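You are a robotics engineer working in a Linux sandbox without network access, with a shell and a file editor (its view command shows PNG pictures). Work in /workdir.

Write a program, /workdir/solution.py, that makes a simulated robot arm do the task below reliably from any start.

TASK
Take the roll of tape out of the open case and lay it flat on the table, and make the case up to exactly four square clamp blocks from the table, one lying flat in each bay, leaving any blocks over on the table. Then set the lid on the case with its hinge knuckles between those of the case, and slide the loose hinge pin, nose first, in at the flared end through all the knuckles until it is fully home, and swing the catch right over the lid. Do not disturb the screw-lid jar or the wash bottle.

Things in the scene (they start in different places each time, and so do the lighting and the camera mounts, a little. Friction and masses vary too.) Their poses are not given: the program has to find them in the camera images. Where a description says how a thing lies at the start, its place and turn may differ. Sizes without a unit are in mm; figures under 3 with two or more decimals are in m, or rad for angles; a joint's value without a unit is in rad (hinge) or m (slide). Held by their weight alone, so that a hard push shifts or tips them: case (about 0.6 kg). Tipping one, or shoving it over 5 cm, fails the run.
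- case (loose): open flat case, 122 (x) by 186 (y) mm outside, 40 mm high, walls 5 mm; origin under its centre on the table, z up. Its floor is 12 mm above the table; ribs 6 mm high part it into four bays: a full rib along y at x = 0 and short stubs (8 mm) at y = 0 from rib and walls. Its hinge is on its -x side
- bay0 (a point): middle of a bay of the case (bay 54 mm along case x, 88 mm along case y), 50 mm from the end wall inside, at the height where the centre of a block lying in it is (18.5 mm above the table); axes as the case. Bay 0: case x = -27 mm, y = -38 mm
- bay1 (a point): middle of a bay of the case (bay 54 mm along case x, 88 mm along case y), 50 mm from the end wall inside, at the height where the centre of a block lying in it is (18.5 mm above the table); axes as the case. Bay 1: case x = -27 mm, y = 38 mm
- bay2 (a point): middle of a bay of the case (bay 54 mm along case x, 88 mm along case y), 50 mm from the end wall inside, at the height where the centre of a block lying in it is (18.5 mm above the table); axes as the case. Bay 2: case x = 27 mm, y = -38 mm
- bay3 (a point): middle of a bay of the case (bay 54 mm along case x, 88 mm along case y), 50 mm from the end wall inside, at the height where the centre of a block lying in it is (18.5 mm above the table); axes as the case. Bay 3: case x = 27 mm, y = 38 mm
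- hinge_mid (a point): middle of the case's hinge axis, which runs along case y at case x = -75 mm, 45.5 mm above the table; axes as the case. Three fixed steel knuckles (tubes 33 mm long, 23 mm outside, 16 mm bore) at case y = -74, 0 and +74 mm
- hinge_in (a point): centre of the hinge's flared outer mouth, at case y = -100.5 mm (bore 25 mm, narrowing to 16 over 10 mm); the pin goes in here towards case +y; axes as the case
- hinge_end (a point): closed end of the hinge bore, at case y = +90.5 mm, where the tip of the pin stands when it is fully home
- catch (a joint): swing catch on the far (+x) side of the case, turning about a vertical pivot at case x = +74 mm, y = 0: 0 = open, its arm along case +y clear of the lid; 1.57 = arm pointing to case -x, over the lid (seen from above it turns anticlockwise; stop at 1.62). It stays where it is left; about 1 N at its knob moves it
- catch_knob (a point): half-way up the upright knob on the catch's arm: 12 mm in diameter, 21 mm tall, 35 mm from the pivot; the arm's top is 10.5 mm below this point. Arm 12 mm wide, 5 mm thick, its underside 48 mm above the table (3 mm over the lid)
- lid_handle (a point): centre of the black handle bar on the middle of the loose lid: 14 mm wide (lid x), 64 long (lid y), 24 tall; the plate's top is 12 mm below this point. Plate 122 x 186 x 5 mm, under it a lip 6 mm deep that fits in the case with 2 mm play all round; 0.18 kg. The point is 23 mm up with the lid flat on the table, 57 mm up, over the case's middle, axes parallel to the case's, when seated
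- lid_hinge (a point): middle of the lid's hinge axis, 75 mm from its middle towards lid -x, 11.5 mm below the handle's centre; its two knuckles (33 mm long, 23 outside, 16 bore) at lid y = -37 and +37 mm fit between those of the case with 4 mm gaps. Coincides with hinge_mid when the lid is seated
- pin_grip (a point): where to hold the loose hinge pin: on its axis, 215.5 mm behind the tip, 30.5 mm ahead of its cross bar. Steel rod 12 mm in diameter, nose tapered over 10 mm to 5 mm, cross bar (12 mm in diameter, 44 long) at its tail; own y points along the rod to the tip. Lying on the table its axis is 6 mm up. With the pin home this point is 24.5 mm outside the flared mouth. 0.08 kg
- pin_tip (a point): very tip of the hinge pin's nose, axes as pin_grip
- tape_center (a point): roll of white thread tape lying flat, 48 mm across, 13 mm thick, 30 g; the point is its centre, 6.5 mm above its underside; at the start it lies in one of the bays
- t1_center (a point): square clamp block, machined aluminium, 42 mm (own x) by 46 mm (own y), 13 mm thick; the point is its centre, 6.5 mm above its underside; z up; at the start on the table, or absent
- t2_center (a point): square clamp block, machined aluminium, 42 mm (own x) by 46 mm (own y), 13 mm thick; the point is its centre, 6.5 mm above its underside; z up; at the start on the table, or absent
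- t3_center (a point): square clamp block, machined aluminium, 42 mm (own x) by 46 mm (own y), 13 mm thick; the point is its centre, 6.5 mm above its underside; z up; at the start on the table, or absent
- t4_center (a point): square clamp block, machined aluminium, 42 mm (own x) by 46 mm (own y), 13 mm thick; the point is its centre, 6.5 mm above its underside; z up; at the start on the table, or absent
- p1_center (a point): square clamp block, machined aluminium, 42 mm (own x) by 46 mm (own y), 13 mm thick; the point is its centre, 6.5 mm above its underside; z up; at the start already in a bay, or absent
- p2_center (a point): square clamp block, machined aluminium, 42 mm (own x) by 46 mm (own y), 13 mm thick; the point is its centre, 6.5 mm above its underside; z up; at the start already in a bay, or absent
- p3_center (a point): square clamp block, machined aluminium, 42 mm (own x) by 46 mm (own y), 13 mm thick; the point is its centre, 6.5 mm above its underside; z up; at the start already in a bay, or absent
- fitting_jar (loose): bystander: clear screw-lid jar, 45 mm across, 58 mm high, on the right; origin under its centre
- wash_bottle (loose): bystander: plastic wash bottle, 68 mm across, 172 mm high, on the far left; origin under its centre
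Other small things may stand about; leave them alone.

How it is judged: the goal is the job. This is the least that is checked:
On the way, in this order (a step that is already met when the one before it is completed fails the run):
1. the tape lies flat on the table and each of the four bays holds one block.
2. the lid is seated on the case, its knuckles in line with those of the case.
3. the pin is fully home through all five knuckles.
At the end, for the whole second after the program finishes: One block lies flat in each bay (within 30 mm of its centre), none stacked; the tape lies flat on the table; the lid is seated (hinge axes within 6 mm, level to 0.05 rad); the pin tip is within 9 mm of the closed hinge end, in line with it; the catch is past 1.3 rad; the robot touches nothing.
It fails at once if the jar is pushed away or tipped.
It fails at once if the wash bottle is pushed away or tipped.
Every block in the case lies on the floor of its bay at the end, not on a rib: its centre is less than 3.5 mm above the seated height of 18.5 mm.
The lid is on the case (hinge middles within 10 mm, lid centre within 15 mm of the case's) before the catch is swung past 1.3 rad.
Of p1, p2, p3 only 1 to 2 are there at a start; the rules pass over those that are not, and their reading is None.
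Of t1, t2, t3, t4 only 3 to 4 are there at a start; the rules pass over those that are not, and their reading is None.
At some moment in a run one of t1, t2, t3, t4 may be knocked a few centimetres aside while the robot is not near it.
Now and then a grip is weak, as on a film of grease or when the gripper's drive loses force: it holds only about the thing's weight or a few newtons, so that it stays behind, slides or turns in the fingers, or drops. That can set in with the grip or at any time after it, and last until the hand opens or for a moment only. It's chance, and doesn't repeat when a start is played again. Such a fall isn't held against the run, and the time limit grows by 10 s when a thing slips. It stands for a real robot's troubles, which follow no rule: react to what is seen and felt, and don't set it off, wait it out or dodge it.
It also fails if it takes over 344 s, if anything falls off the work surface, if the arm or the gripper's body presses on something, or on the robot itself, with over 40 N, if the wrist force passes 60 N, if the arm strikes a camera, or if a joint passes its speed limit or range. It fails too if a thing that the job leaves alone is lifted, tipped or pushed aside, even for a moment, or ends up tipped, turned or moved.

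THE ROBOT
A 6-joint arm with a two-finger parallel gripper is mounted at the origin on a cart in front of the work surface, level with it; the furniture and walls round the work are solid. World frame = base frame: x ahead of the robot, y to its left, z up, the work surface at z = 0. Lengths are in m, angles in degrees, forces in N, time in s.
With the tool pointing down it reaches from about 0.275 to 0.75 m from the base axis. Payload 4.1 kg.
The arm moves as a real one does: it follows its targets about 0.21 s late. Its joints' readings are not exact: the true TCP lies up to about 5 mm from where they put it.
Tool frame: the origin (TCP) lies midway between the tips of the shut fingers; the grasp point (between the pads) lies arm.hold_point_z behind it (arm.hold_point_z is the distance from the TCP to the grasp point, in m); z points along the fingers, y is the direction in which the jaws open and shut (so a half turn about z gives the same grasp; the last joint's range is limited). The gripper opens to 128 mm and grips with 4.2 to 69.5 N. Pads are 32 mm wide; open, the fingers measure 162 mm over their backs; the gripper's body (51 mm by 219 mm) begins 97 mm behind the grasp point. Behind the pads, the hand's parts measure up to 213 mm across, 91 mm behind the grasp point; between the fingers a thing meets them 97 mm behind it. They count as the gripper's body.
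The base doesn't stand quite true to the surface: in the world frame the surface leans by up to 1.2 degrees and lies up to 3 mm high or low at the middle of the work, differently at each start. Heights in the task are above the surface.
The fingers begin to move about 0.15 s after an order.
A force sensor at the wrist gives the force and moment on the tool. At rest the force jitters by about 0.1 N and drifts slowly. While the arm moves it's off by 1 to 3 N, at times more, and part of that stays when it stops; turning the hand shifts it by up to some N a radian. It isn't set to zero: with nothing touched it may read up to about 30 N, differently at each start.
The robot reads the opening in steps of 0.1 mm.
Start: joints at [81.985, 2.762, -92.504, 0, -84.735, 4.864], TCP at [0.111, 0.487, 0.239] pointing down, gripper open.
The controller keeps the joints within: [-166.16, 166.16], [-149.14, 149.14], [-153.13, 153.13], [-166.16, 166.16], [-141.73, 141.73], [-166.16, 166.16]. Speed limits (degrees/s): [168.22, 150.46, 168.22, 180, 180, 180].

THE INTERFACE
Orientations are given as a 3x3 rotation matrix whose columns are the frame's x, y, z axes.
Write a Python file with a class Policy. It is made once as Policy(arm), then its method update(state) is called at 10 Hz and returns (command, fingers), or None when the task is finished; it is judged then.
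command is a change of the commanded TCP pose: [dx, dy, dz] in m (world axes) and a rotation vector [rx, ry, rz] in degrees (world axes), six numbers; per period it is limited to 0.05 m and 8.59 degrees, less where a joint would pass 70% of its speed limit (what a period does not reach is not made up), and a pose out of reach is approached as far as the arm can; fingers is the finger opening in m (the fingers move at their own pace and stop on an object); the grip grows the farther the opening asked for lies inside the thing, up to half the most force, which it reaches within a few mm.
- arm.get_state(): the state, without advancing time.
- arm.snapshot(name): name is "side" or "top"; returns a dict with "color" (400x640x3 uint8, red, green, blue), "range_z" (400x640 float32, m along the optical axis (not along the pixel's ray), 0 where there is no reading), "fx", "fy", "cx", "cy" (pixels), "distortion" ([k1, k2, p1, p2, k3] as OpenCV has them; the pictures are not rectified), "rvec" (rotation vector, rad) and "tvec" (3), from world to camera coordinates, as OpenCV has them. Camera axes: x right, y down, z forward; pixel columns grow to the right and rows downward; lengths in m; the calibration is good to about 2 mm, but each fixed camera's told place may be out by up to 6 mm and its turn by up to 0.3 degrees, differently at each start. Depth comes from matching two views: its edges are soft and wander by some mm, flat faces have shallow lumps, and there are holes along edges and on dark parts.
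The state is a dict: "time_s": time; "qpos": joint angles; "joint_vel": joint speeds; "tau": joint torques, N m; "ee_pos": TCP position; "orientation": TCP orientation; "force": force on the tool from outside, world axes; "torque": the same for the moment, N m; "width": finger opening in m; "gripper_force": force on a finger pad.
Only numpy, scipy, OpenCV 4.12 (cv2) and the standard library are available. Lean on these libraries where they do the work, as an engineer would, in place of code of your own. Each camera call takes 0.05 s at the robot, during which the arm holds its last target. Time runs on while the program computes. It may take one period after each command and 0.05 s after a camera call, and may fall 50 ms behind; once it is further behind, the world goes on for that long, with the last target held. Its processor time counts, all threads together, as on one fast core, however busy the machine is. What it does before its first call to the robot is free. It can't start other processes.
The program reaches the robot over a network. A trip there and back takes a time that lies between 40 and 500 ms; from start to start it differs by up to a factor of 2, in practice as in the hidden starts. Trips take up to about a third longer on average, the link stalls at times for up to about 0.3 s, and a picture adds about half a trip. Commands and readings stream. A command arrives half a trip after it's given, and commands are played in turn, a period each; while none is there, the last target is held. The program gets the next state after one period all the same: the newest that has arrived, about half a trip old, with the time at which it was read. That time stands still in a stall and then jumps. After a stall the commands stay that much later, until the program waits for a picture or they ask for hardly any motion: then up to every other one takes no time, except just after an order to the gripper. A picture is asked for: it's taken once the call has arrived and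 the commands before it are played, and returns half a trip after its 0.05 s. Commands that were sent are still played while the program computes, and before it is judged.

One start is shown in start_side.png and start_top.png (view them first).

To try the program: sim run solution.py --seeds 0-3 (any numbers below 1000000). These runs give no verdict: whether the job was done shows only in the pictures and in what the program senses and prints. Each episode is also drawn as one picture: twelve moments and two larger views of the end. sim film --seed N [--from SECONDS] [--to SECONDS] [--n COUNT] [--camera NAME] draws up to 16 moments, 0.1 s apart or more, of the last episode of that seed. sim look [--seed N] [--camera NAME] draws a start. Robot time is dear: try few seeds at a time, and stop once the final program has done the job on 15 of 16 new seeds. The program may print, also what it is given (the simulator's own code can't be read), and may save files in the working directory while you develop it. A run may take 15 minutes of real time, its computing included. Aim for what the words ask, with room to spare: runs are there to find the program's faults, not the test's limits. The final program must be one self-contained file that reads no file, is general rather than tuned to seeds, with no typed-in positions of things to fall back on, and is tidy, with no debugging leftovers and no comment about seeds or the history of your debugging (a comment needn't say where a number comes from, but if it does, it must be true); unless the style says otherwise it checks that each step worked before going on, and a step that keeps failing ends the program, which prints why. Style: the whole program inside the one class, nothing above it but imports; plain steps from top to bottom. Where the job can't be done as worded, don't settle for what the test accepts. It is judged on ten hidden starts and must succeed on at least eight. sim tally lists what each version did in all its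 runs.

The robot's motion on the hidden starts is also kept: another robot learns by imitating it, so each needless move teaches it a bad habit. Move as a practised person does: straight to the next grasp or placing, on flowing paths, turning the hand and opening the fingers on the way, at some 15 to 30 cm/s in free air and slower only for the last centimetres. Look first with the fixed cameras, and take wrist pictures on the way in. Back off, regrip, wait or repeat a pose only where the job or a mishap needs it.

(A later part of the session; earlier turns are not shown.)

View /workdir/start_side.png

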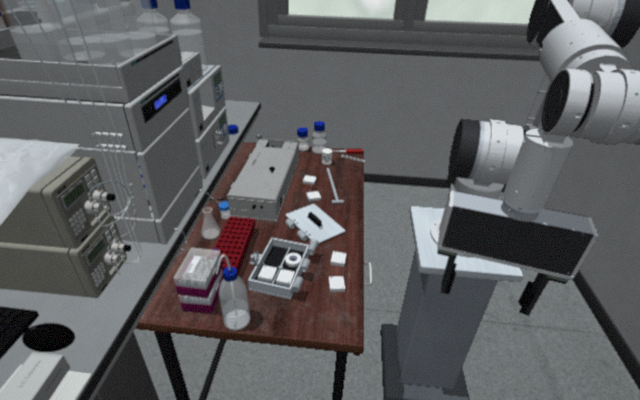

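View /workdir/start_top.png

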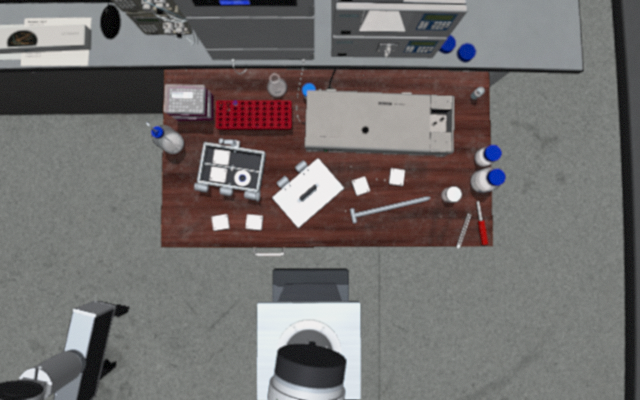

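```bash
cd /workdir; cat > solution.py <<'E'
from collections import Counter
from itertools import product
from types import SimpleNamespace as Record

import cv2
import numpy as np
from numpy.linalg import inv, norm
from scipy import ndimage
from scipy.optimize import least_squares
from scipy.spatial import KDTree
from scipy.spatial.distance import cdist
from scipy.spatial.transform import Rotation


class Policy:
    """Swaps the tape for clamp blocks, then lids, pins and latches the case.

    Lengths are in mm and angles in degrees, in a frame that lies on the table. Poses are 4x4
    matrices. The hand's frame is the tool's turned over: origin between the fingertips, z up
    the fingers, y along the jaws. Things, and the hand itself, are located by fitting their
    edges to the pictures; seeing the hand ties the arm's readings to what the cameras see.
    """

    PERIOD = 0.1
    FAST, BRISK, SLOW = 270, 140, 45
    TURN_RATE, LEAN_RATE = 70, 25
    TRIES = 5
    FLIP = np.diag([1.0, -1.0, -1.0])

    FLOOR, RIM, LID_SEAT = 12, 40, 34
    BAYS = [(-28.5, -41), (-28.5, 41), (28.5, -41), (28.5, 41)]
    HINGE_X, HINGE_Z, MOUTH_Y, END_Y = -75, 45.5, -100.5, 90.5
    PIN_REACH = 215.5
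    LEANS = (0, 10, 15, 20, 25, 30)

    class Mishap(Exception):
        """A step did not work out."""

    def __init__(self, arm):
        self.arm = arm
        self.cameras = {}
        self.make_models()
        self.case = self.lid = self.pin = self.tape = self.held = None
        self.blocks = []
        self.packed = False
        self.sightings = []
        self.opening = 128
        self.commands = self.job()

    def update(self, state):
        self.state = state
        return next(self.commands, None)

    # ---------------------------------------------------------------- the job

    def job(self):
        """Runs the steps in turn. After a mishap it looks afresh; steps skip what is done."""
        steps = [self.find_things, self.take_tape_out, self.fill_bays, self.seat_lid,
                 self.slide_pin_home, self.swing_catch, self.check_closed]
        failures = Counter()
        while True:
            try:
                for step in steps:
                    yield from step() or ()
                print("Done: the case is packed, lidded, pinned and latched.")
                return
            except self.Mishap as why:
                failures[step] += 1
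                print(f"{step.__name__}: {why}")
                yield from self.stand_back()
                if failures[step] == self.TRIES:
                    print(f"Giving up: {step.__name__} failed {self.TRIES} times.")
                    return

    def find_things(self):
        """With the arm out of the way, finds everything on the table."""
        first = not self.sightings
        self.pictures = top, side = self.picture("top"), self.picture("side")
        self.mark_things(top)
        self.lid = self.find_lid(top)
        if first:
            self.lid.pose = self.fit([top], self.lid_model.edges, self.lid.pose).pose
            self.case = self.find_case(top)
            self.align_cameras(side)
            self.sent = self.numbers(self.reading())
            self.rest_force = self.state["force"]
            self.sight_hand()
            if not self.sightings:
                raise self.Mishap("the hand is not to be seen")
        else:
            self.follow_case(reach=10)
        self.pin = self.find_pin(top)
        self.tape = self.find_tape(top)
        self.blocks = self.find_blocks(top)
        if first:
            self.clutter = self.find_clutter()
        if not self.tape and not self.packed:
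            raise self.Mishap("the tape is not to be seen")

    def take_tape_out(self):
        if self.packed or self.on_table(self.tape):
            return
        grasp = self.plan_tape_grasp()
        above = self.raised(grasp.pose, max(25, 62 - grasp.pose[2, 3]))
        yield from self.travel(above, grasp.opening, ease=6)
        self.look()
        yield from self.move([(self.raised(grasp.pose, 12), 80), (grasp.pose, self.SLOW)])
        yield from self.grip(self.tape, 48)
        yield from self.lay_on_table()

    def fill_bays(self):
        while not self.packed:
            strays = [b for b in self.blocks if self.bay_of(b) is None and not self.on_table(b)]
            empty = [bay for bay in self.BAYS if bay not in map(self.bay_of, self.blocks)]
            if strays:
                block = max(strays, key=lambda b: b.pose[2, 3])
                grasp = self.plan_block_grasp([block], [(block.pose, self.flat_grip(0))])
            elif empty:
                spare = [b for b in self.blocks if self.on_table(b)]
                grasp = self.plan_block_grasp(spare, [self.plan_bay(bay) for bay in empty])
                self.confirm(grasp.thing)
            else:
                return
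            yield from self.travel(grasp.pose, grasp.opening)
            yield from self.grip(grasp.thing, grasp.size)
            if strays:
                yield from self.lay_on_table()
            else:
                self.check_packing()
                seat = self.case.pose @ self.frame(*grasp.bay, self.FLOOR + 0.5, -grasp.turn)
                yield from self.travel(seat @ inv(self.in_hand))
                yield from self.release(4)

    def seat_lid(self):
        if self.lid_seated():
            return
        seat = self.frame(z=self.LID_SEAT)
        yield from self.travel(self.either_way(self.lid.pose, self.case.pose, 15), 40)
        yield from self.grip(self.lid, 14)
        if not self.packed:
            self.check_packing()
            self.packed = True

        # A catch that stands a little way in is eased aside by the edge of the lid.
        nudge = 4 if self.catch_angle > 5 else 0
        over, poised = (self.case.pose @ self.frame(x, 0, z) @ inv(self.in_hand)
                        for x, z in ((-1.5 * nudge, 62), (nudge, 56)))
        yield from self.travel(over, ease=0, margin=24, then=[(poised, 30)])
        for shift in ((0, 0), (0, 0), (0, 1.5), (0, -1.5), (-1.5, 0), (1.5, 0)):
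            self.look()
            self.sight_held(spread=(1, 3, 3, 1, 0.3, 0.2))
            goal = self.case.pose @ seat @ self.frame(*shift, 0.3) @ inv(self.in_hand)
            yield from self.move([(self.raised(goal, 17), 25), (goal, 30)], feel=True)
            if self.short_by < 2.5:
                break
            yield from self.move([(self.raised(goal, 20), self.SLOW)])
        else:
            raise self.Mishap("the lid does not go down into the case")
        yield from self.release(16)
        self.lid.pose = self.case.pose @ seat

    def slide_pin_home(self):
        if self.pin_home():
            return
        grasp = self.either_way(self.pin.pose, self.pin_pose(self.MOUTH_Y), -4.3)
        opening = max((36, 28, 22), key=lambda w: min(self.room(grasp, w, self.pin), w / 2 - 6))
        yield from self.travel(self.raised(grasp, 22), opening, ease=6)
        self.look()
        self.check_lid()
        yield from self.move([(grasp, self.SLOW)])
        yield from self.grip(self.pin, 12, squeeze=8)

        tip_y = self.pin_depth()
        if tip_y is None:
            tip_y = self.MOUTH_Y - 22
            yield from self.carry_pin(self.pin_pose(tip_y) @ inv(self.in_hand))
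            self.look()
            self.sight_held(spread=(0.5, 2, 0.5, 0.5, 0.2, 0))
        path = [(tip_y + 3, 25), (tip_y + 40, 40), (self.END_Y - 8, 60), (self.END_Y, 25)]
        yield from self.move([(self.pin_pose(min(y, self.END_Y)) @ inv(self.in_hand), speed)
                              for y, speed in path], feel=True)
        yield from self.release(12)

    def swing_catch(self):
        """Pushes the knob round with the edge of the shut fingers."""
        def pusher(angle, lean):
            slope = np.radians(lean)
            knob = self.apply(self.frame(74, 0, 0, angle), (0, 35, 61 + 16 * np.sin(slope)))
            behind = 6 + 16 * np.cos(slope) + 13 * np.tan(slope)
            return self.case.pose @ self.frame(*knob, 40) @ self.frame(behind, about_y=-lean)

        start = self.catch_angle - 15
        lean = self.least_lean(lambda lean: pusher(start, lean))
        arc = [(pusher(angle, lean), 55) for angle in np.linspace(start, 91, 10)[1:]]
        yield from self.travel(pusher(start, lean), 2, then=arc)
        clear = arc[-1][0] @ self.frame(3, 0, 3)
        yield from self.move([(clear, self.SLOW), (self.raised(clear, 70), self.BRISK)])

    def check_closed(self):
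        self.look()
        self.check_lid()
        self.pin.pose = self.confirm(self.pin)
        if not self.pin_home():
            raise self.Mishap("the pin is not home")
        self.catch_angle = self.find_knob()
        if self.catch_angle < 78:
            raise self.Mishap("the catch is not over the lid")

    def lay_on_table(self):
        yield from self.travel(self.plan_free_spot())
        yield from self.release(12)

    def stand_back(self):
        """Puts down whatever is still held and clears the top camera's view of the table."""
        if not self.sightings:
            return
        if self.held:
            held, here = self.held, self.hand()
            drop = max(0, (here @ self.in_hand)[2, 3] - held.model.rest - 2)
            while drop > 0 and self.room(self.raised(here, -drop), self.opening, held) < 2:
                drop -= 2
            yield from self.move([(self.raised(here, -drop), 70)], guarded=False)
            yield from self.release(8)
        x, y, z, yaw = self.numbers(self.hand())[:4]
        aside = np.copysign(max(abs(y), 160), y)
        bearing = np.degrees(np.arctan2(aside, 270))
        top = max(z, 115)
        yield from self.move([(self.raised(self.hand(), top - z), self.BRISK),
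                              (self.frame(270, aside, top, np.clip(yaw, bearing - 130, bearing + 130)),
                               self.FAST)], guarded=False)
        self.rest_force = self.state["force"]

    # ---------------------------------------------------------------- checks

    def in_case(self, thing):
        return inv(self.case.pose) @ thing.pose

    def on_table(self, thing):
        return thing.pose[2, 3] < thing.model.rest + 5 and thing.pose[2, 2] > 0.99

    def bay_of(self, block):
        """The bay on whose floor the block lies, clear of the ribs, or None."""
        pose = self.in_case(block)
        bay = min(self.BAYS, key=lambda bay: norm(pose[:2, 3] - bay))
        outline = self.apply(pose, self.block_model.edges[:, 0])[:, :2] * np.sign(bay)
        inside = np.all(outline > 0) and np.all(outline < (59, 91))
        return bay if inside and pose[2, 3] < self.FLOOR + 5 and pose[2, 2] > 0.99 else None

    def lid_seated(self):
        x, y, z, yaw, *tilt = self.numbers(self.in_case(self.lid), 0)
        return max(abs(x), abs(y), abs(z - self.LID_SEAT)) < 3.5 and abs(yaw) < 2.5 and norm(tilt) < 2

    def pin_pose(self, tip_y):
        return self.case.pose @ self.frame(self.HINGE_X, tip_y - self.PIN_REACH, self.HINGE_Z)

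    def pin_depth(self):
        """Case y of the pin's tip if that is in the hinge, else None."""
        x, y, z = self.apply(self.in_case(self.pin), (0, self.PIN_REACH, 0))
        return y if y > self.MOUTH_Y and abs(x - self.HINGE_X) < 9 and abs(z - self.HINGE_Z) < 15 else None

    def pin_home(self):
        tip_y = self.pin_depth()
        return tip_y is not None and tip_y > self.END_Y - 4

    def check_packing(self):
        """Checks that the tape and the blocks put in bays lie where they should."""
        self.confirm(self.tape)
        for block in filter(self.bay_of, self.blocks):
            block.pose[2, 3] = self.FLOOR
            block.pose = self.confirm(block)
            if not self.bay_of(block):
                raise self.Mishap("a block does not lie flat in its bay")

    def check_lid(self):
        self.lid.pose = self.confirm(self.lid, spread=(3, 3, 3, 2, 1, 1))
        if not self.lid_seated():
            raise self.Mishap("the lid is not seated")

    def confirm(self, thing, spread=(5, 5, 0, 5, 0, 0)):
        """The thing's pose in the last pictures; a mishap if its place shows and it is not there."""
        fit = self.fit(self.pictures, thing.model.edges, thing.pose, spread, reach=2)
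        if fit.shown < 0.25:
            return thing.pose
        if fit.support < 0.55:
            raise self.Mishap(f"the {thing.model.name} is not where it was left")
        return fit.pose

    # ---------------------------------------------------------------- planning

    def flat_grip(self, lean, tip_height=4.5):
        """The hand's pose on a block or the tape, leaning about the jaws' axis."""
        return self.frame(lean / 4, 0, tip_height + 13 * np.sin(np.radians(lean)), about_y=-lean)

    def least_lean(self, pose_for):
        """The least lean that keeps the hand's long body well off the bystanders."""
        return max(self.LEANS, key=lambda lean: min(self.gap(self.clutter, pose_for(lean), [self.body]), 12))

    def plan_bay(self, bay):
        seat = self.case.pose @ self.frame(*bay, self.FLOOR)
        return seat, self.flat_grip(self.least_lean(lambda lean: seat @ self.flat_grip(lean)))

    def plan_tape_grasp(self):
        tape, obstacles = self.tape, self.obstacles(self.tape)
        square = tape.pose @ self.frame(yaw=-self.numbers(self.in_case(tape), 0)[3])
        options = []
        for turn in (0, -6, 6, -30, 30, -60, 60, 90):
            turned = square @ self.frame(yaw=turn)
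            pose = turned @ self.flat_grip(self.least_lean(lambda lean: turned @ self.flat_grip(lean)), 5.5)
            for opening in (55, 58, 62):
                room = min(self.gap(obstacles, pose, self.hand_boxes(opening)), opening / 2 - 24)
                options.append(Record(pose=pose, opening=opening, cost=abs(turn) / 20 - room))
        return min(options, key=lambda option: option.cost)

    def plan_block_grasp(self, blocks, places):
        """The block, grasp and place with the shortest way that leaves the fingers room."""
        here, options = self.numbers(self.hand()), []
        for block in blocks:
            obstacles = self.obstacles(block)
            obstacles = obstacles[norm(obstacles[:, :2] - block.pose[:2, 3], axis=1) < 180]
            for (seat, grip), turn in product(places, (0, 90, 180, 270)):
                pose = block.pose @ self.frame(yaw=turn) @ grip
                if not self.reachable(pose):
                    continue
                size = 42 if turn % 180 else 46
                room, opening = max((min(self.gap(obstacles, pose, self.hand_boxes(size + 2 * play)), play),
                                     size + 2 * play) for play in (12, 7, 4))
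                way = [here, self.numbers(pose), self.numbers(seat @ grip)]
                cost = sum(self.duration(leg, self.FAST) for leg in np.diff(way, axis=0))
                cost += 0.3 * (size == 42) + max(0, 7 - room) ** 2 / 4
                bay = (inv(self.case.pose) @ seat)[:2, 3]
                if room > 1:
                    options.append(Record(thing=block, pose=pose, turn=turn, size=size, opening=opening,
                                          bay=bay, cost=cost))
        if not options:
            raise self.Mishap("there is no block that the fingers can get at")
        return min(options, key=lambda option: option.cost)

    def plan_free_spot(self):
        """The hand's pose for laying what it holds on bare table, on the way to the next block."""
        camera, here = self.cameras["top"], self.hand()
        spots = camera.bare[::9]
        room = KDTree(self.obstacles(self.held)[:, :2]).query(spots, distance_upper_bound=80)[0]
        edge = np.minimum(spots - camera.low, camera.high - spots).min(1)
        blocks = [b.pose[:2, 3] for b in self.blocks if self.on_table(b)] or [here[:2, 3]]
        x, y, _ = self.apply(inv(self.case.pose), np.c_[spots, np.zeros(len(spots))]).T
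        in_pin_lane = (abs(x - self.HINGE_X) < 55) & (y < self.MOUTH_Y + 25)
        cost = norm(spots - here[:2, 3], axis=1) + cdist(spots, blocks).min(1) + 300 * in_pin_lane
        cost += 25 * np.maximum(0, 65 - np.minimum(room, edge + 10))
        yaw = self.numbers(here @ self.in_hand)[3]
        for spot in spots[np.argsort(cost)[:60]]:
            pose = self.frame(*spot, 1, yaw) @ inv(self.in_hand)
            if self.reachable(pose) and self.room(pose, self.opening + 14, self.held) > 10:
                return pose
        raise self.Mishap("there is no free spot on the table")

    def either_way(self, start, end, height):
        """Of the two like grasps, the one that needs less turning to get from start to end."""
        def turning(grip):
            yaws = [self.sent[3], self.numbers(start @ grip)[3], self.numbers(end @ grip)[3]]
            fits = self.reachable(start @ grip) and self.reachable(end @ grip)
            return abs(np.diff(yaws)) @ (1, 2) + 1000 * (not fits)
        return start @ min((self.frame(z=height, yaw=turn) for turn in (90, -90)), key=turning)

    def reachable(self, pose):
        wrist = self.apply(pose, (0, 0, 420))
        lean = norm(self.numbers(pose)[4:])
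        twist = abs(self.numbers(pose)[3] - self.bearing(pose))
        return 295 < norm(wrist[:2]) < 745 and twist < 160 - 1.5 * lean

    def obstacles(self, but=None):
        things = [self.case, self.lid, self.pin, self.tape, *self.blocks]
        return np.vstack([self.clutter] + [self.apply(thing.pose, thing.model.surface)
                                           for thing in things if thing and thing is not but])

    def hand_boxes(self, opening):
        """Centres and half sizes of the body and the fingers."""
        return [self.body] + [((0, side * (opening / 2 + 7.5), 55), (16, 7.5, 55)) for side in (1, -1)]

    def gap(self, points, pose, boxes):
        """Least distance from the points to boxes that move with the pose, negative inside."""
        local, least = self.apply(inv(pose), points), np.inf
        for centre, half in boxes:
            beyond = abs(local - centre) - half
            distance = norm(np.maximum(beyond, 0), axis=1) + np.minimum(beyond.max(1), 0)
            least = distance.min(initial=least)
        return least

    def room(self, pose, opening, but=None, obstacles=None):
        """Clearance of the hand, and of what it holds, at a pose."""
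        obstacles = self.obstacles(but) if obstacles is None else obstacles
        room = self.gap(obstacles, pose, self.hand_boxes(opening))
        if self.held:
            room = min(room, self.gap(obstacles, pose @ self.in_hand, [self.held.model.box]))
        return room

    def cruise_height(self, way, opening, margin, lowest):
        """The least height at which the hand clears everything along a way of pose numbers."""
        obstacles = self.obstacles(self.held)
        for x, y, _, *turns in way:
            near = obstacles[(norm(obstacles[:, :2] - (x, y), axis=1) < 240) & (obstacles[:, 2] > lowest - 60)]
            while lowest < 160 and self.room(self.frame(x, y, lowest, *turns), opening, obstacles=near) < margin:
                lowest += 6
        return lowest

    # ---------------------------------------------------------------- motion

    def travel(self, goal, opening=None, ease=12, margin=16, then=()):
        """Up, across and down to the goal in one sweep, setting the fingers on the way."""
        start, end = self.numbers(self.hand()), self.numbers(goal)
        count = int(self.duration(end - start, self.FAST) / 0.12) + 2
        way = np.linspace(start, end, count)
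        widest = self.opening if opening is None else max(opening, min(self.opening, 70))
        height = self.cruise_height(way, widest, margin, max(min(start[2], 60) + 25, end[2] + 18 + ease))
        way[:, 2] = height
        up, over = self.frame(*way[0]), self.frame(*way[-1])
        path = [(up, self.BRISK)] if height > start[2] else []
        fingers = (len(path), opening) if opening else None
        path += [(over, self.FAST), (self.raised(goal, ease), self.BRISK), (goal, self.SLOW), *then]
        yield from self.move(path, fingers)

    def carry_pin(self, goal):
        """Carries the pin to the goal, turning it about its middle once it is under way."""
        middle = self.frame(*self.apply(self.in_hand, (0, 90, 0)))
        start, end = self.numbers(self.hand() @ middle, self.sent[3]), self.numbers(goal @ middle)
        share = np.linspace(0, 1, 17)[:, None]
        shares = np.hstack([1 - (1 - share) ** 2] * 3 + [share] * 3)
        way = np.array([self.numbers(self.frame(*row) @ inv(middle)) for row in start + shares * (end - start)])
        heights = [self.cruise_height([row], self.opening, 12, goal[2, 3]) for row in way[:-1]]
        way[:-1, 2] = np.maximum.accumulate(heights[::-1])[::-1]
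        speeds = [self.BRISK] + [self.FAST] * (len(way) - 2) + [self.BRISK]
        yield from self.move([(self.frame(*row), speed) for row, speed in zip(way, speeds)])

    def move(self, path, fingers=None, feel=False, guarded=True):
        """Follows (pose, speed) waypoints with the corners rounded off.

        fingers is (n, opening): the opening to ask for once n waypoints are passed. Meeting
        something is a mishap, unless it is felt for; short_by then tells how early it came.
        """
        points = np.array([self.sent] + [self.aim(pose) for pose, _ in path])
        legs = [self.duration(leg, speed) for leg, (_, speed) in zip(np.diff(points, axis=0), path)]
        times = np.r_[0, np.cumsum(legs)]
        clock = np.arange(-0.3, times[-1] + 0.4, self.PERIOD / 4)
        window = np.hanning(27)
        track = np.column_stack([np.interp(clock, times, column) for column in points.T])
        track = ndimage.convolve1d(track, window / window.sum(), axis=0, mode="nearest")
        ticks = list(zip(clock[4::4], track[4::4])) + [(np.inf, points[-1])] * (6 if feel else 0)
        self.short_by = 0
        for time, numbers in ticks:
            if fingers and time >= times[fingers[0]]:
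                self.opening = fingers[1]
            yield self.command(numbers)
            if guarded and self.held and not self.gripping():
                name, self.held = self.held.model.name, None
                yield from self.brake(numbers - previous)
                raise self.Mishap(f"the {name} slipped out of the fingers")
            if guarded and time > 0.5 and norm(self.state["force"] - self.rest_force) > 10:
                touch = self.numbers(self.reading())
                self.short_by = norm(touch[:3] - points[-1, :3])
                for step in np.linspace(self.sent, touch, 2 + int(self.duration(touch - self.sent, 300) * 10))[1:]:
                    yield self.command(step)
                if feel or self.short_by < 2.5:
                    return
                raise self.Mishap("the hand met something on its way")
            previous = numbers

    def brake(self, stride):
        for share in (0.6, 0.25):
            yield self.command(self.sent + share * stride * (1, 1, 0, 1, 1, 1))

    def duration(self, change, speed):
        return max(norm(change[:3]) / speed, abs(change[3]) / self.TURN_RATE,
                   norm(change[4:]) / self.LEAN_RATE, 1e-3)

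    def command(self, numbers):
        table = self.cameras["top"].table
        old, new = table @ self.frame(*self.sent), table @ self.frame(*numbers)
        self.sent = np.array(numbers)
        turn = Rotation.from_matrix(new[:3, :3] @ old[:3, :3].T).as_rotvec(degrees=True)
        return np.r_[(new[:3, 3] - old[:3, 3]) / 1000, turn], self.opening / 1000

    def gripping(self):
        return self.state["width"] * 1000 > self.opening + 0.4 or self.state["gripper_force"] > 2

    def grip(self, thing, size, squeeze=1.5):
        """Closes on a thing, taking pictures meanwhile. A light squeeze lets it yield in a jam."""
        self.opening = size - squeeze
        yield self.command(self.sent)
        self.look()
        for _ in range(6):
            if self.state["gripper_force"] > 3:
                break
            yield self.command(self.sent)
        if not self.gripping() or self.state["width"] * 1000 > size + 5:
            self.opening = max(size, self.state["width"] * 1000) + 6
            yield self.command(self.sent)
            raise self.Mishap(f"the fingers did not get the {thing.model.name}")
        # The jaws centre the thing and square it up.
        x, _, z, yaw, *tilt = self.numbers(inv(self.hand()) @ thing.pose, 0)
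        self.held, self.in_hand = thing, self.frame(x, 0, z, yaw, *tilt)

    def release(self, play):
        """Opens the fingers, taking pictures meanwhile."""
        thing, self.held = self.held, None
        self.opening = self.state["width"] * 1000 + play
        yield self.command(self.sent)
        self.look()
        thing.pose = self.hand() @ self.in_hand

    # ---------------------------------------------------------------- where the hand is

    def reading(self):
        """The hand's pose according to the joints."""
        pose = np.eye(4)
        pose[:3, :3], pose[:3, 3] = self.state["orientation"] @ self.FLIP, self.state["ee_pos"] * 1000
        return inv(self.cameras["top"].table) @ pose

    def offset(self, place):
        """Seen minus read position of the hand: a Gaussian process through the sightings."""
        def kernel(a, b):
            distance = cdist(a, b, "sqeuclidean")
            return 100 + 9 * np.exp(-distance / 700 ** 2) + 0.4 * np.exp(-distance / 150 ** 2)
        places, offsets, variances = map(np.array, zip(*self.sightings))
        prior, link = kernel(places, places), kernel([place], places)[0]
        return np.array([link @ np.linalg.solve(prior + np.diag(variance), offset)
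                         for offset, variance in zip(offsets.T, variances.T)])

    def hand(self):
        """Where the last command puts the hand."""
        return self.frame(*self.offset(self.sent[:3])) @ self.frame(*self.sent)

    def aim(self, pose):
        """The numbers to command for the hand to get to a pose."""
        return self.numbers(pose) - np.r_[self.offset(pose[:3, 3]), 0, 0, 0]

    def look(self):
        """Takes both pictures with the arm at rest, and updates the hand and the case."""
        self.pictures = self.picture("top"), self.picture("side")
        self.state = self.arm.get_state()
        if norm(self.state["force"] - self.rest_force) < 5 and abs(self.state["joint_vel"]).max() < 0.7:
            self.sent, self.rest_force = self.numbers(self.reading()), self.state["force"]
        self.sight_hand()
        self.follow_case()

    def sight_hand(self):
        read = self.reading()
        place = read[:3, 3]
        guess, spread, reach = (self.offset(place), 3, 2.5) if self.sightings else (np.zeros(3), 10, 10)
        fit = self.fit(self.pictures, self.hand_edges, self.frame(*guess) @ read, (spread,) * 3 + (0.2, 0, 0), reach)
        if fit.support > 0.55:
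            self.sightings.append((place, fit.pose[:3, 3] - place, 0.15 + fit.variance))

    def sight_held(self, spread):
        """Measures how the held thing sits in the fingers."""
        hand = self.hand()
        fit = self.fit(self.pictures, self.held.model.edges, hand @ self.in_hand, spread, reach=5)
        if fit.support < 0.55:
            raise self.Mishap(f"the {self.held.model.name} has shifted in the fingers")
        self.in_hand = inv(hand) @ fit.pose

    # ---------------------------------------------------------------- finding things

    def mark_things(self, top):
        """Notes for each pixel its point in space and how far it lies inside a low thing."""
        camera = top.camera
        top.points = self.cloud(top)
        height = top.points[..., 2]
        over_table = np.all((top.points[..., :2] > camera.low - 30) & (top.points[..., :2] < camera.high + 30), 2)
        grey = np.where(height > 9, top.redness < 1.4, top.redness < 1.2)
        things = ndimage.binary_fill_holes(over_table & grey & (height > -5) & (height < 85))
        pixel = camera.pose[2, 3] / camera.matrix[0, 0]
        top.inset = cv2.distanceTransform(things.astype(np.uint8), cv2.DIST_L2, 5) * pixel

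    def find_case(self, top):
        for pose in self.search(top, self.case_model.sketch, top.inset > 48, range(0, 360, 3), 0.4, z=0):
            pose = self.fit([top], self.case_model.edges, pose).pose
            angles = np.arange(-4, 30)
            scores = [self.contrast(top, self.catch_edges, pose @ self.frame(74, 0, 0, a)) for a in angles]
            self.catch_angle = angles[np.argmax(scores)]
            return Record(model=self.case_model, pose=pose)
        raise self.Mishap("the case is not to be seen")

    def follow_case(self, reach=2):
        """Updates the case's pose if it has been shoved."""
        covered = self.held is self.lid or norm(self.in_case(self.lid)[:2, 3]) < 60
        edges = self.case_foot if covered else np.vstack([self.case_model.edges, self.case_foot])
        fit = self.fit(self.pictures, edges, self.case.pose, (3 * reach, 3 * reach, 0, reach, 0, 0), reach)
        x, y, _, yaw = self.numbers(inv(self.case.pose) @ fit.pose, 0)[:4]
        if fit.support > 0.55 and fit.shown > 0.25 and norm((x, y, 1.5 * yaw)) > 1.5:
            self.case.pose = fit.pose

    def find_lid(self, top):
        model = self.lid_model
        for pose in self.search(top, model.sketch, top.inset > 45, range(0, 360, 3), 0.35):
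            return Record(model=model, pose=self.settle(top, model, pose, (0, self.LID_SEAT)))
        raise self.Mishap("the lid is not to be seen")

    def find_pin(self, top):
        model = self.pin_model
        where = (top.inset > 4) & (top.inset < 13) & (top.points[..., 2] < 60) & (top.grey > 90)
        for pose in self.search(top, model.sketch, where, range(0, 360, 2), 0.5, z=6):
            return Record(model=model, pose=self.fit([top], model.edges, pose).pose)
        raise self.Mishap("the pin is not to be seen")

    def find_tape(self, top):
        model = self.tape_model
        for pose in self.search(top, model.sketch, top.inset > 15, [0], 0.6):
            return Record(model=model, pose=self.settle(top, model, pose, (0, self.FLOOR)))

    def find_blocks(self, top):
        model, blocks = self.block_model, []
        where = (top.inset > 15) & (cv2.erode(top.grey, np.ones((7, 7))) > 80) & (top.points[..., 2] < 50)
        for pose in self.search(top, model.sketch, where, range(0, 180, 6), 0.7):
            pose = self.settle(top, model, pose, (0, self.FLOOR))
            fits = [self.fit([top], model.edges, pose @ self.frame(yaw=turn), reach=1) for turn in (0, 90)]
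            blocks.append(Record(model=model, pose=min(fits, key=lambda fit: fit.error).pose))
        return blocks

    def find_knob(self):
        """The catch's angle, from where its knob stands up over the lid."""
        points = np.vstack([self.cloud(picture).reshape(-1, 3) for picture in self.pictures])
        x, y, z = (self.apply(inv(self.case.pose), points) - (74, 0, 0)).T
        knob = (abs(np.hypot(x, y) - 35) < 12) & (z > 58) & (z < 80) & (x < 12) & (y > -15)
        if knob.sum() < 4:
            raise self.Mishap("the catch's knob is not to be seen")
        return np.degrees(np.arctan2(-x[knob].mean(), y[knob].mean()))

    def find_clutter(self):
        """Points on everything that stands on the table and is no part of the job."""
        camera = self.cameras["top"]
        top, side = (self.cloud(picture).reshape(-1, 3) for picture in self.pictures)
        points = np.vstack([top[top[:, 2] > 8], side[side[:, 2] > 90]])
        points = points[np.all((points > (*camera.low, 0)) & (points < (*camera.high + 30, 230)), axis=1)]
        points = points[np.unique(points // 6 @ (1, 1e3, 1e6), return_index=True)[1]]
        self.clutter = np.empty((0, 3))
        apart = KDTree(self.obstacles()[:, :2]).query(points[:, :2], distance_upper_bound=15)[0] > 14
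        return points[apart | (points[:, 2] > 85)]

    def settle(self, top, model, pose, levels):
        """Refines a flat thing's pose: height and tilt from depth, the rest from its edges."""
        camera = top.camera
        for _ in range(2):
            columns, rows = self.project(camera, self.apply(pose, model.face)).round().astype(int).T
            points = top.points[rows, columns]
            middle = self.apply(pose, model.face.mean(0))
            terms = np.c_[points[:, :2] - middle[:2], np.ones(len(points))]
            plane = least_squares(lambda w: terms @ w - points[:, 2], (0, 0, np.median(points[:, 2])),
                                  lambda w: terms.copy(), loss="cauchy", f_scale=2).x
            thickness, span = model.face[0, 2], np.ptp(model.face[:, 0])
            level = min(levels, key=lambda z: abs(z + thickness - plane[2])) + thickness
            if abs(level - plane[2]) < 4 and norm(plane[:2]) * span < 5:
                plane = np.array([0, 0, level])
            ray = middle - camera.pose[:3, 3]
            middle += ray * (plane[2] - middle[2]) / ray[2]
            tilt = self.frame(*middle, 0, *np.degrees(np.arctan([plane[1], -plane[0]])))
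            pose = tilt @ self.frame(z=-thickness, yaw=self.numbers(pose)[3])
            pose = self.fit([top], model.edges, pose, reach=2).pose
        return pose

    def search(self, top, edges, where, yaws, least, z=None):
        """Yields rough level poses, best first, at which the edges show in the top picture."""
        camera, width = top.camera, top.grey.shape[1]
        rows, columns = np.nonzero(where)
        origins = (rows * width + columns)[:, None]
        level = np.median(edges[:, 0, 2])
        shade = np.log(top.grey + 10)
        centre = self.project(camera, np.r_[camera.pose[:2, 3], level])
        scores = []
        for yaw in yaws:
            pixels, normals = self.outline(camera, edges, self.frame(*camera.pose[:2, 3], 0, yaw))
            bright, dark = (shade.take(origins + np.rint(pixels - centre + side * normals).astype(int) @ (1, width),
                                       mode="clip") for side in (0.9, -1.2))
            scores.append(np.clip(bright - dark, -0.6, 0.6).mean(1) / 0.6)
        score, turn = np.max(scores, 0), np.argmax(scores, 0)
        while score.max(initial=0) > least:
            best = score.argmax()
            row, column = rows[best], columns[best]
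            patch = top.points[row - 5:row + 6, column - 5:column + 6, 2]
            height = np.median(patch) if z is None else z + level
            ray = camera.pose[:3, :3] @ camera.rays[row, column]
            x, y, _ = camera.pose[:3, 3] + ray * (height - camera.pose[2, 3]) / ray[2]
            yield self.frame(x, y, height - level, yaws[turn[best]])
            score[np.hypot(rows - row, columns - column) < 8] = 0

    # ---------------------------------------------------------------- edge fitting

    def fit(self, pictures, edges, pose, spread=(10, 10, 0, 10, 0, 0), reach=3):
        """Moves a pose until its edges lie on those in the pictures, up to reach pixels off.

        spread is the doubt in the pose's own x, y, z, yaw and tilts. Of the result, shown is the
        share of the edges in view, summed over the pictures, and support the share of those found.
        """
        spread = np.array(spread, float)
        for reach in (reach, 1):
            matches = [m for m in (self.match(picture, edges, pose, reach) for picture in pictures) if m]
            shown = sum(match.shown for match in matches)
            matches = [match for match in matches if len(match.points)]
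            if not matches:
                return Record(pose=pose, support=0, shown=shown / len(edges), error=np.inf)

            def misses(change):
                moved = pose @ self.frame(*(change * spread))
                return np.concatenate([
                    np.sum((self.project(m.camera, self.apply(moved, m.points)) - m.pixels) * m.normals, axis=1)
                    for m in matches] + [0.5 * change])

            base = misses(np.zeros(6))
            slopes = np.column_stack([(misses(step) - base) / 0.01 for step in 0.01 * np.eye(6)])
            result = least_squares(lambda change: base + slopes @ change, np.zeros(6), lambda _: slopes.copy(),
                                   loss="soft_l1" if reach > 1 else "cauchy", f_scale=0.4, ftol=1e-4)
            pose = pose @ self.frame(*(result.x * spread))
        miss = abs(result.fun[:-6])
        found = slopes[:-6][miss < 1]
        to_place = pose[:3, :3] * spread[:3]
        covariance = to_place @ inv(found.T @ found + np.eye(6))[:3, :3] @ to_place.T
        return Record(pose=pose, support=len(found) / shown, shown=shown / len(edges), error=miss.mean(),
                      variance=np.diag(covariance))

    def match(self, picture, edges, pose, reach):
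        """Finds, for each edge point in view, the step in brightness that belongs to it."""
        edges = self.in_view(picture, edges, pose)
        if len(edges) < 5:
            return None
        pixels, normals = self.outline(picture.camera, edges, pose)
        steps = np.arange(-1.5 * reach - 2, 1.5 * reach + 2.1, 0.25)
        line = pixels[:, None] + steps[:, None] * normals[:, None]
        bright, dark = (self.sample(picture.light, line + side * normals[:, None]) for side in (0.7, -0.7))
        rise = bright - dark
        contrast = rise / (bright + dark + 0.02)

        # The shift that suits the whole outline first, then each point's own peak close to it.
        shifts = np.mgrid[-reach:reach + 0.1:0.5, -reach:reach + 0.1:0.5].reshape(2, -1)
        index = np.rint((normals @ shifts - steps[0]) / 0.25).astype(int)
        scores = np.take_along_axis(np.tanh(2.5 * contrast), index, 1).mean(0) - 0.003 * np.hypot(*shifts)
        near = abs(steps - steps[index[:, scores.argmax()], None]) <= 1.5
        peak, rows = np.where(near, rise, -1).argmax(1), np.arange(len(edges))
        weight = np.maximum(rise - 0.6 * rise[rows, peak, None], 1e-6) * (abs(steps - steps[peak, None]) <= 1.25)
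        pixels = pixels + (weight @ steps / weight.sum(1))[:, None] * normals
        good = contrast[rows, peak] > 0.12
        return Record(camera=picture.camera, shown=len(edges), points=edges[good, 0], pixels=pixels[good],
                      normals=normals[good])

    def in_view(self, picture, edges, pose):
        camera = picture.camera
        points = self.apply(pose, edges[:, 0])
        sight = points - camera.pose[:3, 3]
        facing = -np.sum(sight * (edges[:, 2] @ pose[:3, :3].T), axis=1) / norm(sight, axis=1)
        pixels = self.project(camera, points)
        inside = np.all((pixels > 4) & (pixels < np.array(picture.grey.shape[::-1]) - 5), axis=1)
        unhidden = self.sample(picture.nearest, pixels.round()) > sight @ camera.pose[:3, 2] - 35
        return edges[(facing > 0.25) & inside & unhidden]

    def contrast(self, picture, edges, pose):
        pixels, normals = self.outline(picture.camera, edges, pose)
        return np.mean(self.sample(picture.light, pixels + normals) - self.sample(picture.light, pixels - normals))

    def outline(self, camera, edges, pose):
        """The edge points as pixels, and unit steps from them to the bright side."""
        pixels = self.project(camera, self.apply(pose, edges[:, 0]))
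        along = self.project(camera, self.apply(pose, edges[:, 0] + edges[:, 1])) - pixels
        along /= norm(along, axis=1, keepdims=True)
        return pixels, np.c_[along[:, 1], -along[:, 0]]

    # ---------------------------------------------------------------- cameras

    def picture(self, name):
        shot = self.arm.snapshot(name)
        depth = shot["range_z"] * 1000
        red, green, _ = cv2.split(shot["color"].astype(np.float32))
        redness = cv2.blur(red, (3, 3)) / (cv2.blur(green, (3, 3)) + 1)
        if name not in self.cameras:
            self.cameras[name] = self.level_camera(shot, depth, (redness > 1.2) & (redness < 2.5))
        nearest = cv2.erode(np.where(depth > 0, depth, np.float32(1e4)), np.ones((3, 3)))
        return Record(camera=self.cameras[name], grey=green, light=(green / 255) ** 2.2, redness=redness,
                      depth=depth, nearest=nearest)

    def level_camera(self, shot, depth, wood):
        """The camera's model, with its height and tilt taken from the wooden table top."""
        matrix = np.array([[shot["fx"], 0, shot["cx"]], [0, shot["fy"], shot["cy"]], [0, 0, 1]])
        pixels = np.dstack(np.indices(depth.shape, float)[::-1]).reshape(-1, 1, 2)
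        rays = cv2.undistortPoints(pixels, matrix, shot["distortion"]).reshape(*depth.shape, 2)
        rays = np.dstack([rays, np.ones(depth.shape)])
        view = np.eye(4)
        view[:3, :3], view[:3, 3] = cv2.Rodrigues(shot["rvec"])[0], shot["tvec"] * 1000
        wood = ndimage.binary_erosion(wood, iterations=3) & (depth > 0)
        points = self.apply(inv(view), rays[wood] * depth[wood, None])
        terms, plane = np.c_[points[:, :2], np.ones(len(points))], np.zeros(3)
        for band in (30, 12, 7, 6):
            flat = abs(points[:, 2] - terms @ plane) < band
            plane = np.linalg.lstsq(terms[flat], points[flat, 2], rcond=None)[0]
        table = self.frame(0, 0, plane[2], 0, np.degrees(plane[1]), -np.degrees(plane[0]))
        bare = self.apply(inv(table), points[flat])[:, :2]
        low, high = np.percentile(bare, (0.2, 99.8), axis=0)
        return Record(matrix=matrix, distortion=shot["distortion"], rays=rays, pose=inv(view @ table),
                      table=table, bare=bare, low=low, high=high)

    def align_cameras(self, side):
        """Slides the side camera over the table until it sees case and lid where the top one does."""
        relative = self.in_case(self.lid)
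        lid = self.lid_model.edges @ relative[:3, :3].T
        lid[:, 0] += relative[:3, 3]
        edges = np.vstack([self.case_model.edges, lid])
        fit = self.fit([side], edges, self.case.pose, (10, 10, 0, 0.3, 0, 0), reach=9)
        side.camera.pose = self.case.pose @ inv(fit.pose) @ side.camera.pose

    def cloud(self, picture):
        return self.apply(picture.camera.pose, picture.camera.rays * cv2.medianBlur(picture.depth, 3)[..., None])

    @staticmethod
    def project(camera, points):
        local = ((points - camera.pose[:3, 3]) @ camera.pose[:3, :3]).reshape(-1, 3)
        return cv2.projectPoints(local, np.zeros(3), np.zeros(3), camera.matrix, camera.distortion)[0][:, 0]

    @staticmethod
    def sample(image, pixels):
        return ndimage.map_coordinates(image, [pixels[..., 1], pixels[..., 0]], order=1, mode="nearest")

    # ---------------------------------------------------------------- shapes

    def make_models(self):
        """Each model has edges to fit, a sketch to search for, surface points to keep clear of,
        and, for things that are carried, a box round it and its height when lying on the table."""
        line, box, ring, grid = self.line_edges, self.box_edges, self.ring_edges, self.grid

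        def knuckles(z, places):
            return np.vstack([line([(-66, y + 16.5, z), (-85.5, y + 16.5, z), (-85.5, y - 16.5, z),
                                    (-66, y - 16.5, z)]) for y in places])

        # Blur makes the thin rim look about a millimetre wider on either side.
        rim = np.vstack([box(124, 188, 40), box(110, 174, 40, dark=True)])
        self.case_foot = np.vstack([knuckles(45.5, [0]), line([(61, 93, 0), (-61, 93, 0)], (0, 1, 0))]
                                   + [line([(-85.5, y + 16, 45.5), (-85.5, y - 16, 45.5)]) for y in (-74, 74)])
        self.case_model = Record(
            name="case", edges=rim, sketch=np.vstack([rim[::4], knuckles(45.5, (-74, 0, 74))[::2]]),
            surface=np.vstack([box(122, 186, 40)[:, 0], box(112, 176, 40)[:, 0], grid(23, 194, 57, -75, -3),
                               grid(12, 44, 56, 74, 15), grid(14, 12, 74, 70, 35)]))
        self.catch_edges = np.vstack([ring(6, 74, y=35), line([(6, 6, 53), (6, 28, 53)])])

        plate, handle = box(122, 186, 11), box(14, 64, 35, dark=True)
        self.lid_model = Record(
            name="lid", edges=plate, sketch=np.vstack([plate[::4], knuckles(11.5, (-37, 37)), handle]),
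            face=np.vstack([grid(32, 170, 11, x) for x in (-36, 36)]), rest=0, box=((-13, 0, 12), (74, 93, 12)),
            surface=np.vstack([grid(122, 186, 11), grid(14, 64, 35), grid(23, 107, 23, -75)]))

        # Shading makes the round rod look about a millimetre thinner on either side.
        rod = line([(5, -22, 0), (5, 205, 0), (2, 215, 0), (-2, 215, 0), (-5, 205, 0), (-5, -22, 0)])
        bar = line([(-9, -25.5, 0), (-22, -25.5, 0), (-22, -35.5, 0), (22, -35.5, 0), (22, -25.5, 0), (9, -25.5, 0)])
        self.pin_model = Record(
            name="pin", edges=np.vstack([rod, bar]), sketch=np.vstack([rod[::4], bar]), rest=6,
            box=((0, 90, 0), (10, 127, 6)), surface=np.vstack([grid(12, 252, 6, 0, 90), grid(44, 12, 6, 0, -30.5)]))

        block = box(42, 46, 13)
        self.block_model = Record(name="block", edges=block, sketch=block, face=grid(30, 34, 13, step=3),
                                  surface=grid(42, 46, 13), rest=0, box=((0, 0, 6.5), (21, 23, 6.5)))
        tape = ring(24, 13)
        self.tape_model = Record(name="tape", edges=tape, sketch=np.vstack([tape, ring(-10, 13)]),
                                 face=np.vstack([ring(r, 13)[:, 0] for r in (16, 19)]),
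                                 surface=np.vstack([tape[:, 0], grid(30, 30, 13)]), rest=0,
                                 box=((0, 0, 6.5), (22, 22, 6.5)))

        # The hand's body: a bright top, and a black panel on either side.
        half = np.vstack([line([(23, 32, 214.3), (23, 103.4, 214.3)]), line([(-23, 103.4, 214.3), (-23, 32, 214.3)]),
                          line([(23, 109.3, 214.3), (-23, 109.3, 214.3)]),
                          line([(25.7, 103.4, 214.3), (25.7, 103.4, 125.7), (25.7, -103.4, 125.7),
                                (25.7, -103.4, 214.3)], (1, 0, 0))])
        self.hand_edges = np.vstack([half, half * (-1, -1, 1)])
        self.body = ((0, 0, 159), (25.5, 109.5, 56))

    @staticmethod
    def line_edges(corners, face=(0, 0, 1)):
        """Rows of (point, direction, face normal) along a line that has the bright side on its left."""
        corners, rows = np.array(corners, float), []
        for a, b in zip(corners, corners[1:]):
            for point in np.linspace(a, b, max(3, int(norm(b - a) / 4) + 1))[1:-1]:
                rows.append([point, (b - a) / norm(b - a), face])
        return np.array(rows, float)

    def box_edges(self, width, length, z, dark=False):
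        corners = [(i * width / 2, j * length / 2, z) for i, j in ((1, -1), (1, 1), (-1, 1), (-1, -1), (1, -1))]
        return self.line_edges(corners[::-1] if dark else corners)

    def ring_edges(self, radius, z, y=0):
        """A bright disc, or a dark one if the radius is negative."""
        turn = np.linspace(0, 2 * np.pi, int(abs(radius) * 1.5) + 4) * np.sign(radius)
        return self.line_edges(np.c_[radius * np.cos(turn), y + radius * np.sin(turn), np.full(len(turn), z)])

    @staticmethod
    def grid(width, length, z, x=0, y=0, step=7):
        xs, ys = (np.linspace(-size / 2, size / 2, int(size / step) + 2) for size in (width, length))
        return np.array(list(product(x + xs, y + ys, [z])))

    # ---------------------------------------------------------------- poses

    @staticmethod
    def frame(x=0, y=0, z=0, yaw=0, about_x=0, about_y=0):
        pose = np.eye(4)
        pose[:3, :3] = Rotation.from_euler("ZXY", (yaw, about_x, about_y), degrees=True).as_matrix()
        pose[:3, 3] = x, y, z
        return pose

    def numbers(self, pose, near=None):
        """The inverse of frame. The yaw is the one nearest to near, or to the wrist's mid-range."""
        near = self.bearing(pose) if near is None else near
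        yaw, *tilt = Rotation.from_matrix(pose[:3, :3]).as_euler("ZXY", degrees=True)
        return np.r_[pose[:3, 3], near + (yaw - near + 180) % 360 - 180, tilt]

    @staticmethod
    def bearing(pose):
        """The hand's yaw at a place when the last joint is at zero."""
        return np.degrees(np.arctan2(pose[1, 3], pose[0, 3])) + 5

    @staticmethod
    def apply(pose, points):
        return np.asarray(points, float) @ pose[:3, :3].T + pose[:3, 3]

    def raised(self, pose, height):
        return self.frame(z=height) @ pose
E
cat > dbg_tail.py <<'E'

import pickle as _pk, time as _tm, sys as _sys, traceback as _tb
np.set_printoptions(precision=1,suppress=True,linewidth=200)
_Base=Policy
class _Arm:
    def __init__(s,a): s.a=a; s.pics=[]; s.ev=[]
    def snapshot(s,n):
        r=s.a.snapshot(n); s.pics.append((n,r,s.a.get_state())); s.ev.append(('pic',len(s.pics)-1)); return r
    def get_state(s):
        r=s.a.get_state(); s.ev.append(('get',r)); return r
class Policy(_Base):
    def __init__(s,arm):
        super().__init__(_Arm(arm)); s.log=[]; s.txt=[]; s.fits=[]
    def say(s,*a): s.txt.append('%.1f '%s.state['time_s']+' '.join(str(round(float(x),2)) if isinstance(x,(float,np.floating)) else str(x) for x in a))
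    def update(s,st):
        s.arm.ev.append(('upd',st))
        try: r=super().update(st)
        except Exception: print(_tb.format_exc()); r=None
        r=s.inject(r)
        s.log.append((st,getattr(s,'sent',None),s.opening,s.held.model.name if s.held else '',getattr(s,'rest_force',None)))
        if r is None:
            fn='data/run_%.6f.pkl'%abs(s.arm.pics[0][1]['tvec'][0]); print('LOG',fn,'catch',getattr(s,'catch_angle',None))
            _pk.dump(dict(log=s.log,pics=s.arm.pics,ev=s.arm.ev,txt=s.txt,fits=s.fits,cams={k:vars(c) for k,c in s.cameras.items()},case=s.case.pose),open(fn,'wb'))
        return r
    def inject(s,r): return r
    def fit(s,pics,edges,pose,*a,**k):
        f=super().fit(pics,edges,pose,*a,**k); fr=_sys._getframe(1); who=fr.f_code.co_name
        if who in('confirm','sight_held','sight_hand','follow_case','align_cameras','sight_pin'):
            nm=fr.f_locals['thing'].model.name if who=='confirm' else ''
            s.say(' #%d'%len(s.fits),who,nm,'d',s.numbers(inv(pose)@f.pose,0),'incase',s.numbers(inv(s.case.pose)@f.pose,0),'sup',f.support,'shown',f.shown,'err',f.error,np.sqrt(f.variance) if who=='sight_hand' and f.support else '')
            s.fits.append((len(s.arm.pics),edges,f.pose))
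        return f
    def grip(s,t,*a,**k):
        s.say('GRIP',t.model.name,s.sent,'catch',s.catch_angle); yield from super().grip(t,*a,**k); s.say(' w',s.state['width']*1e3,'F',s.state['gripper_force'],'in_hand',s.numbers(s.in_hand,0),s.state['force']-s.rest_force)
    def release(s,*a):
        s.say('RELEASE',s.sent,'w',s.state['width']*1e3,'F',s.state['gripper_force'],'short',s.short_by); yield from super().release(*a); s.say(' force',s.state['force']-s.rest_force)
    def stand_back(s):
        s.say('MISHAP',_sys.exc_info()[1]); print('  at',s.state['time_s']); yield from super().stand_back()
    def find_things(s):
        try: return super().find_things()
        finally:
            for t in [s.case,s.lid,s.pin,s.tape,*s.blocks]:
                if t and s.case: s.say('FOUND',t.model.name,s.numbers(t.pose,0),s.numbers(s.in_case(t),0))
E
cat > go.sh <<'E'
#!/bin/bash
# usage: go.sh seeds [extra tail]
cd /workdir; cat solution.py dbg_tail.py $2 > dbg.py; sim run dbg.py --seeds $1 > last.log
python3 - <<'P'
import re,os,pickle
t=open('last.log').read()
for m in re.finditer(r'seed (\d+): (?:(?!seed \d).)*?LOG (\S+)',t,re.S):
    os.rename(m[2],f'data/r{m[1]}.pkl'); open(f'data/r{m[1]}.txt','w').write('\n'.join(pickle.load(open(f'data/r{m[1]}.pkl','rb'))['txt'])+'\n')
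print(re.sub(r'  printed:\n|\(forces smoothed.*?limit\)','',t))
P
E
chmod +x go.sh; time ./go.sh 3; cat data/r3.txt; df -h . | tail -1
```

```text
seed 3: stopped at 12.39 s: the force at the wrist passed 60 N (12.39 s, 0.46 s of it while the program computed)
  peaks : {'wrist_N': 60.98, 'joint_speed': 0.36}
seed 3 drawn, picture: /workdir/pics/film_17_3.png
1 run

/dev/vda        252G  2.5G   79G   3% /

real	0m42.832s
user	0m0.128s
sys	0m0.041s
cat: data/r3.txt: No such file or directory
```

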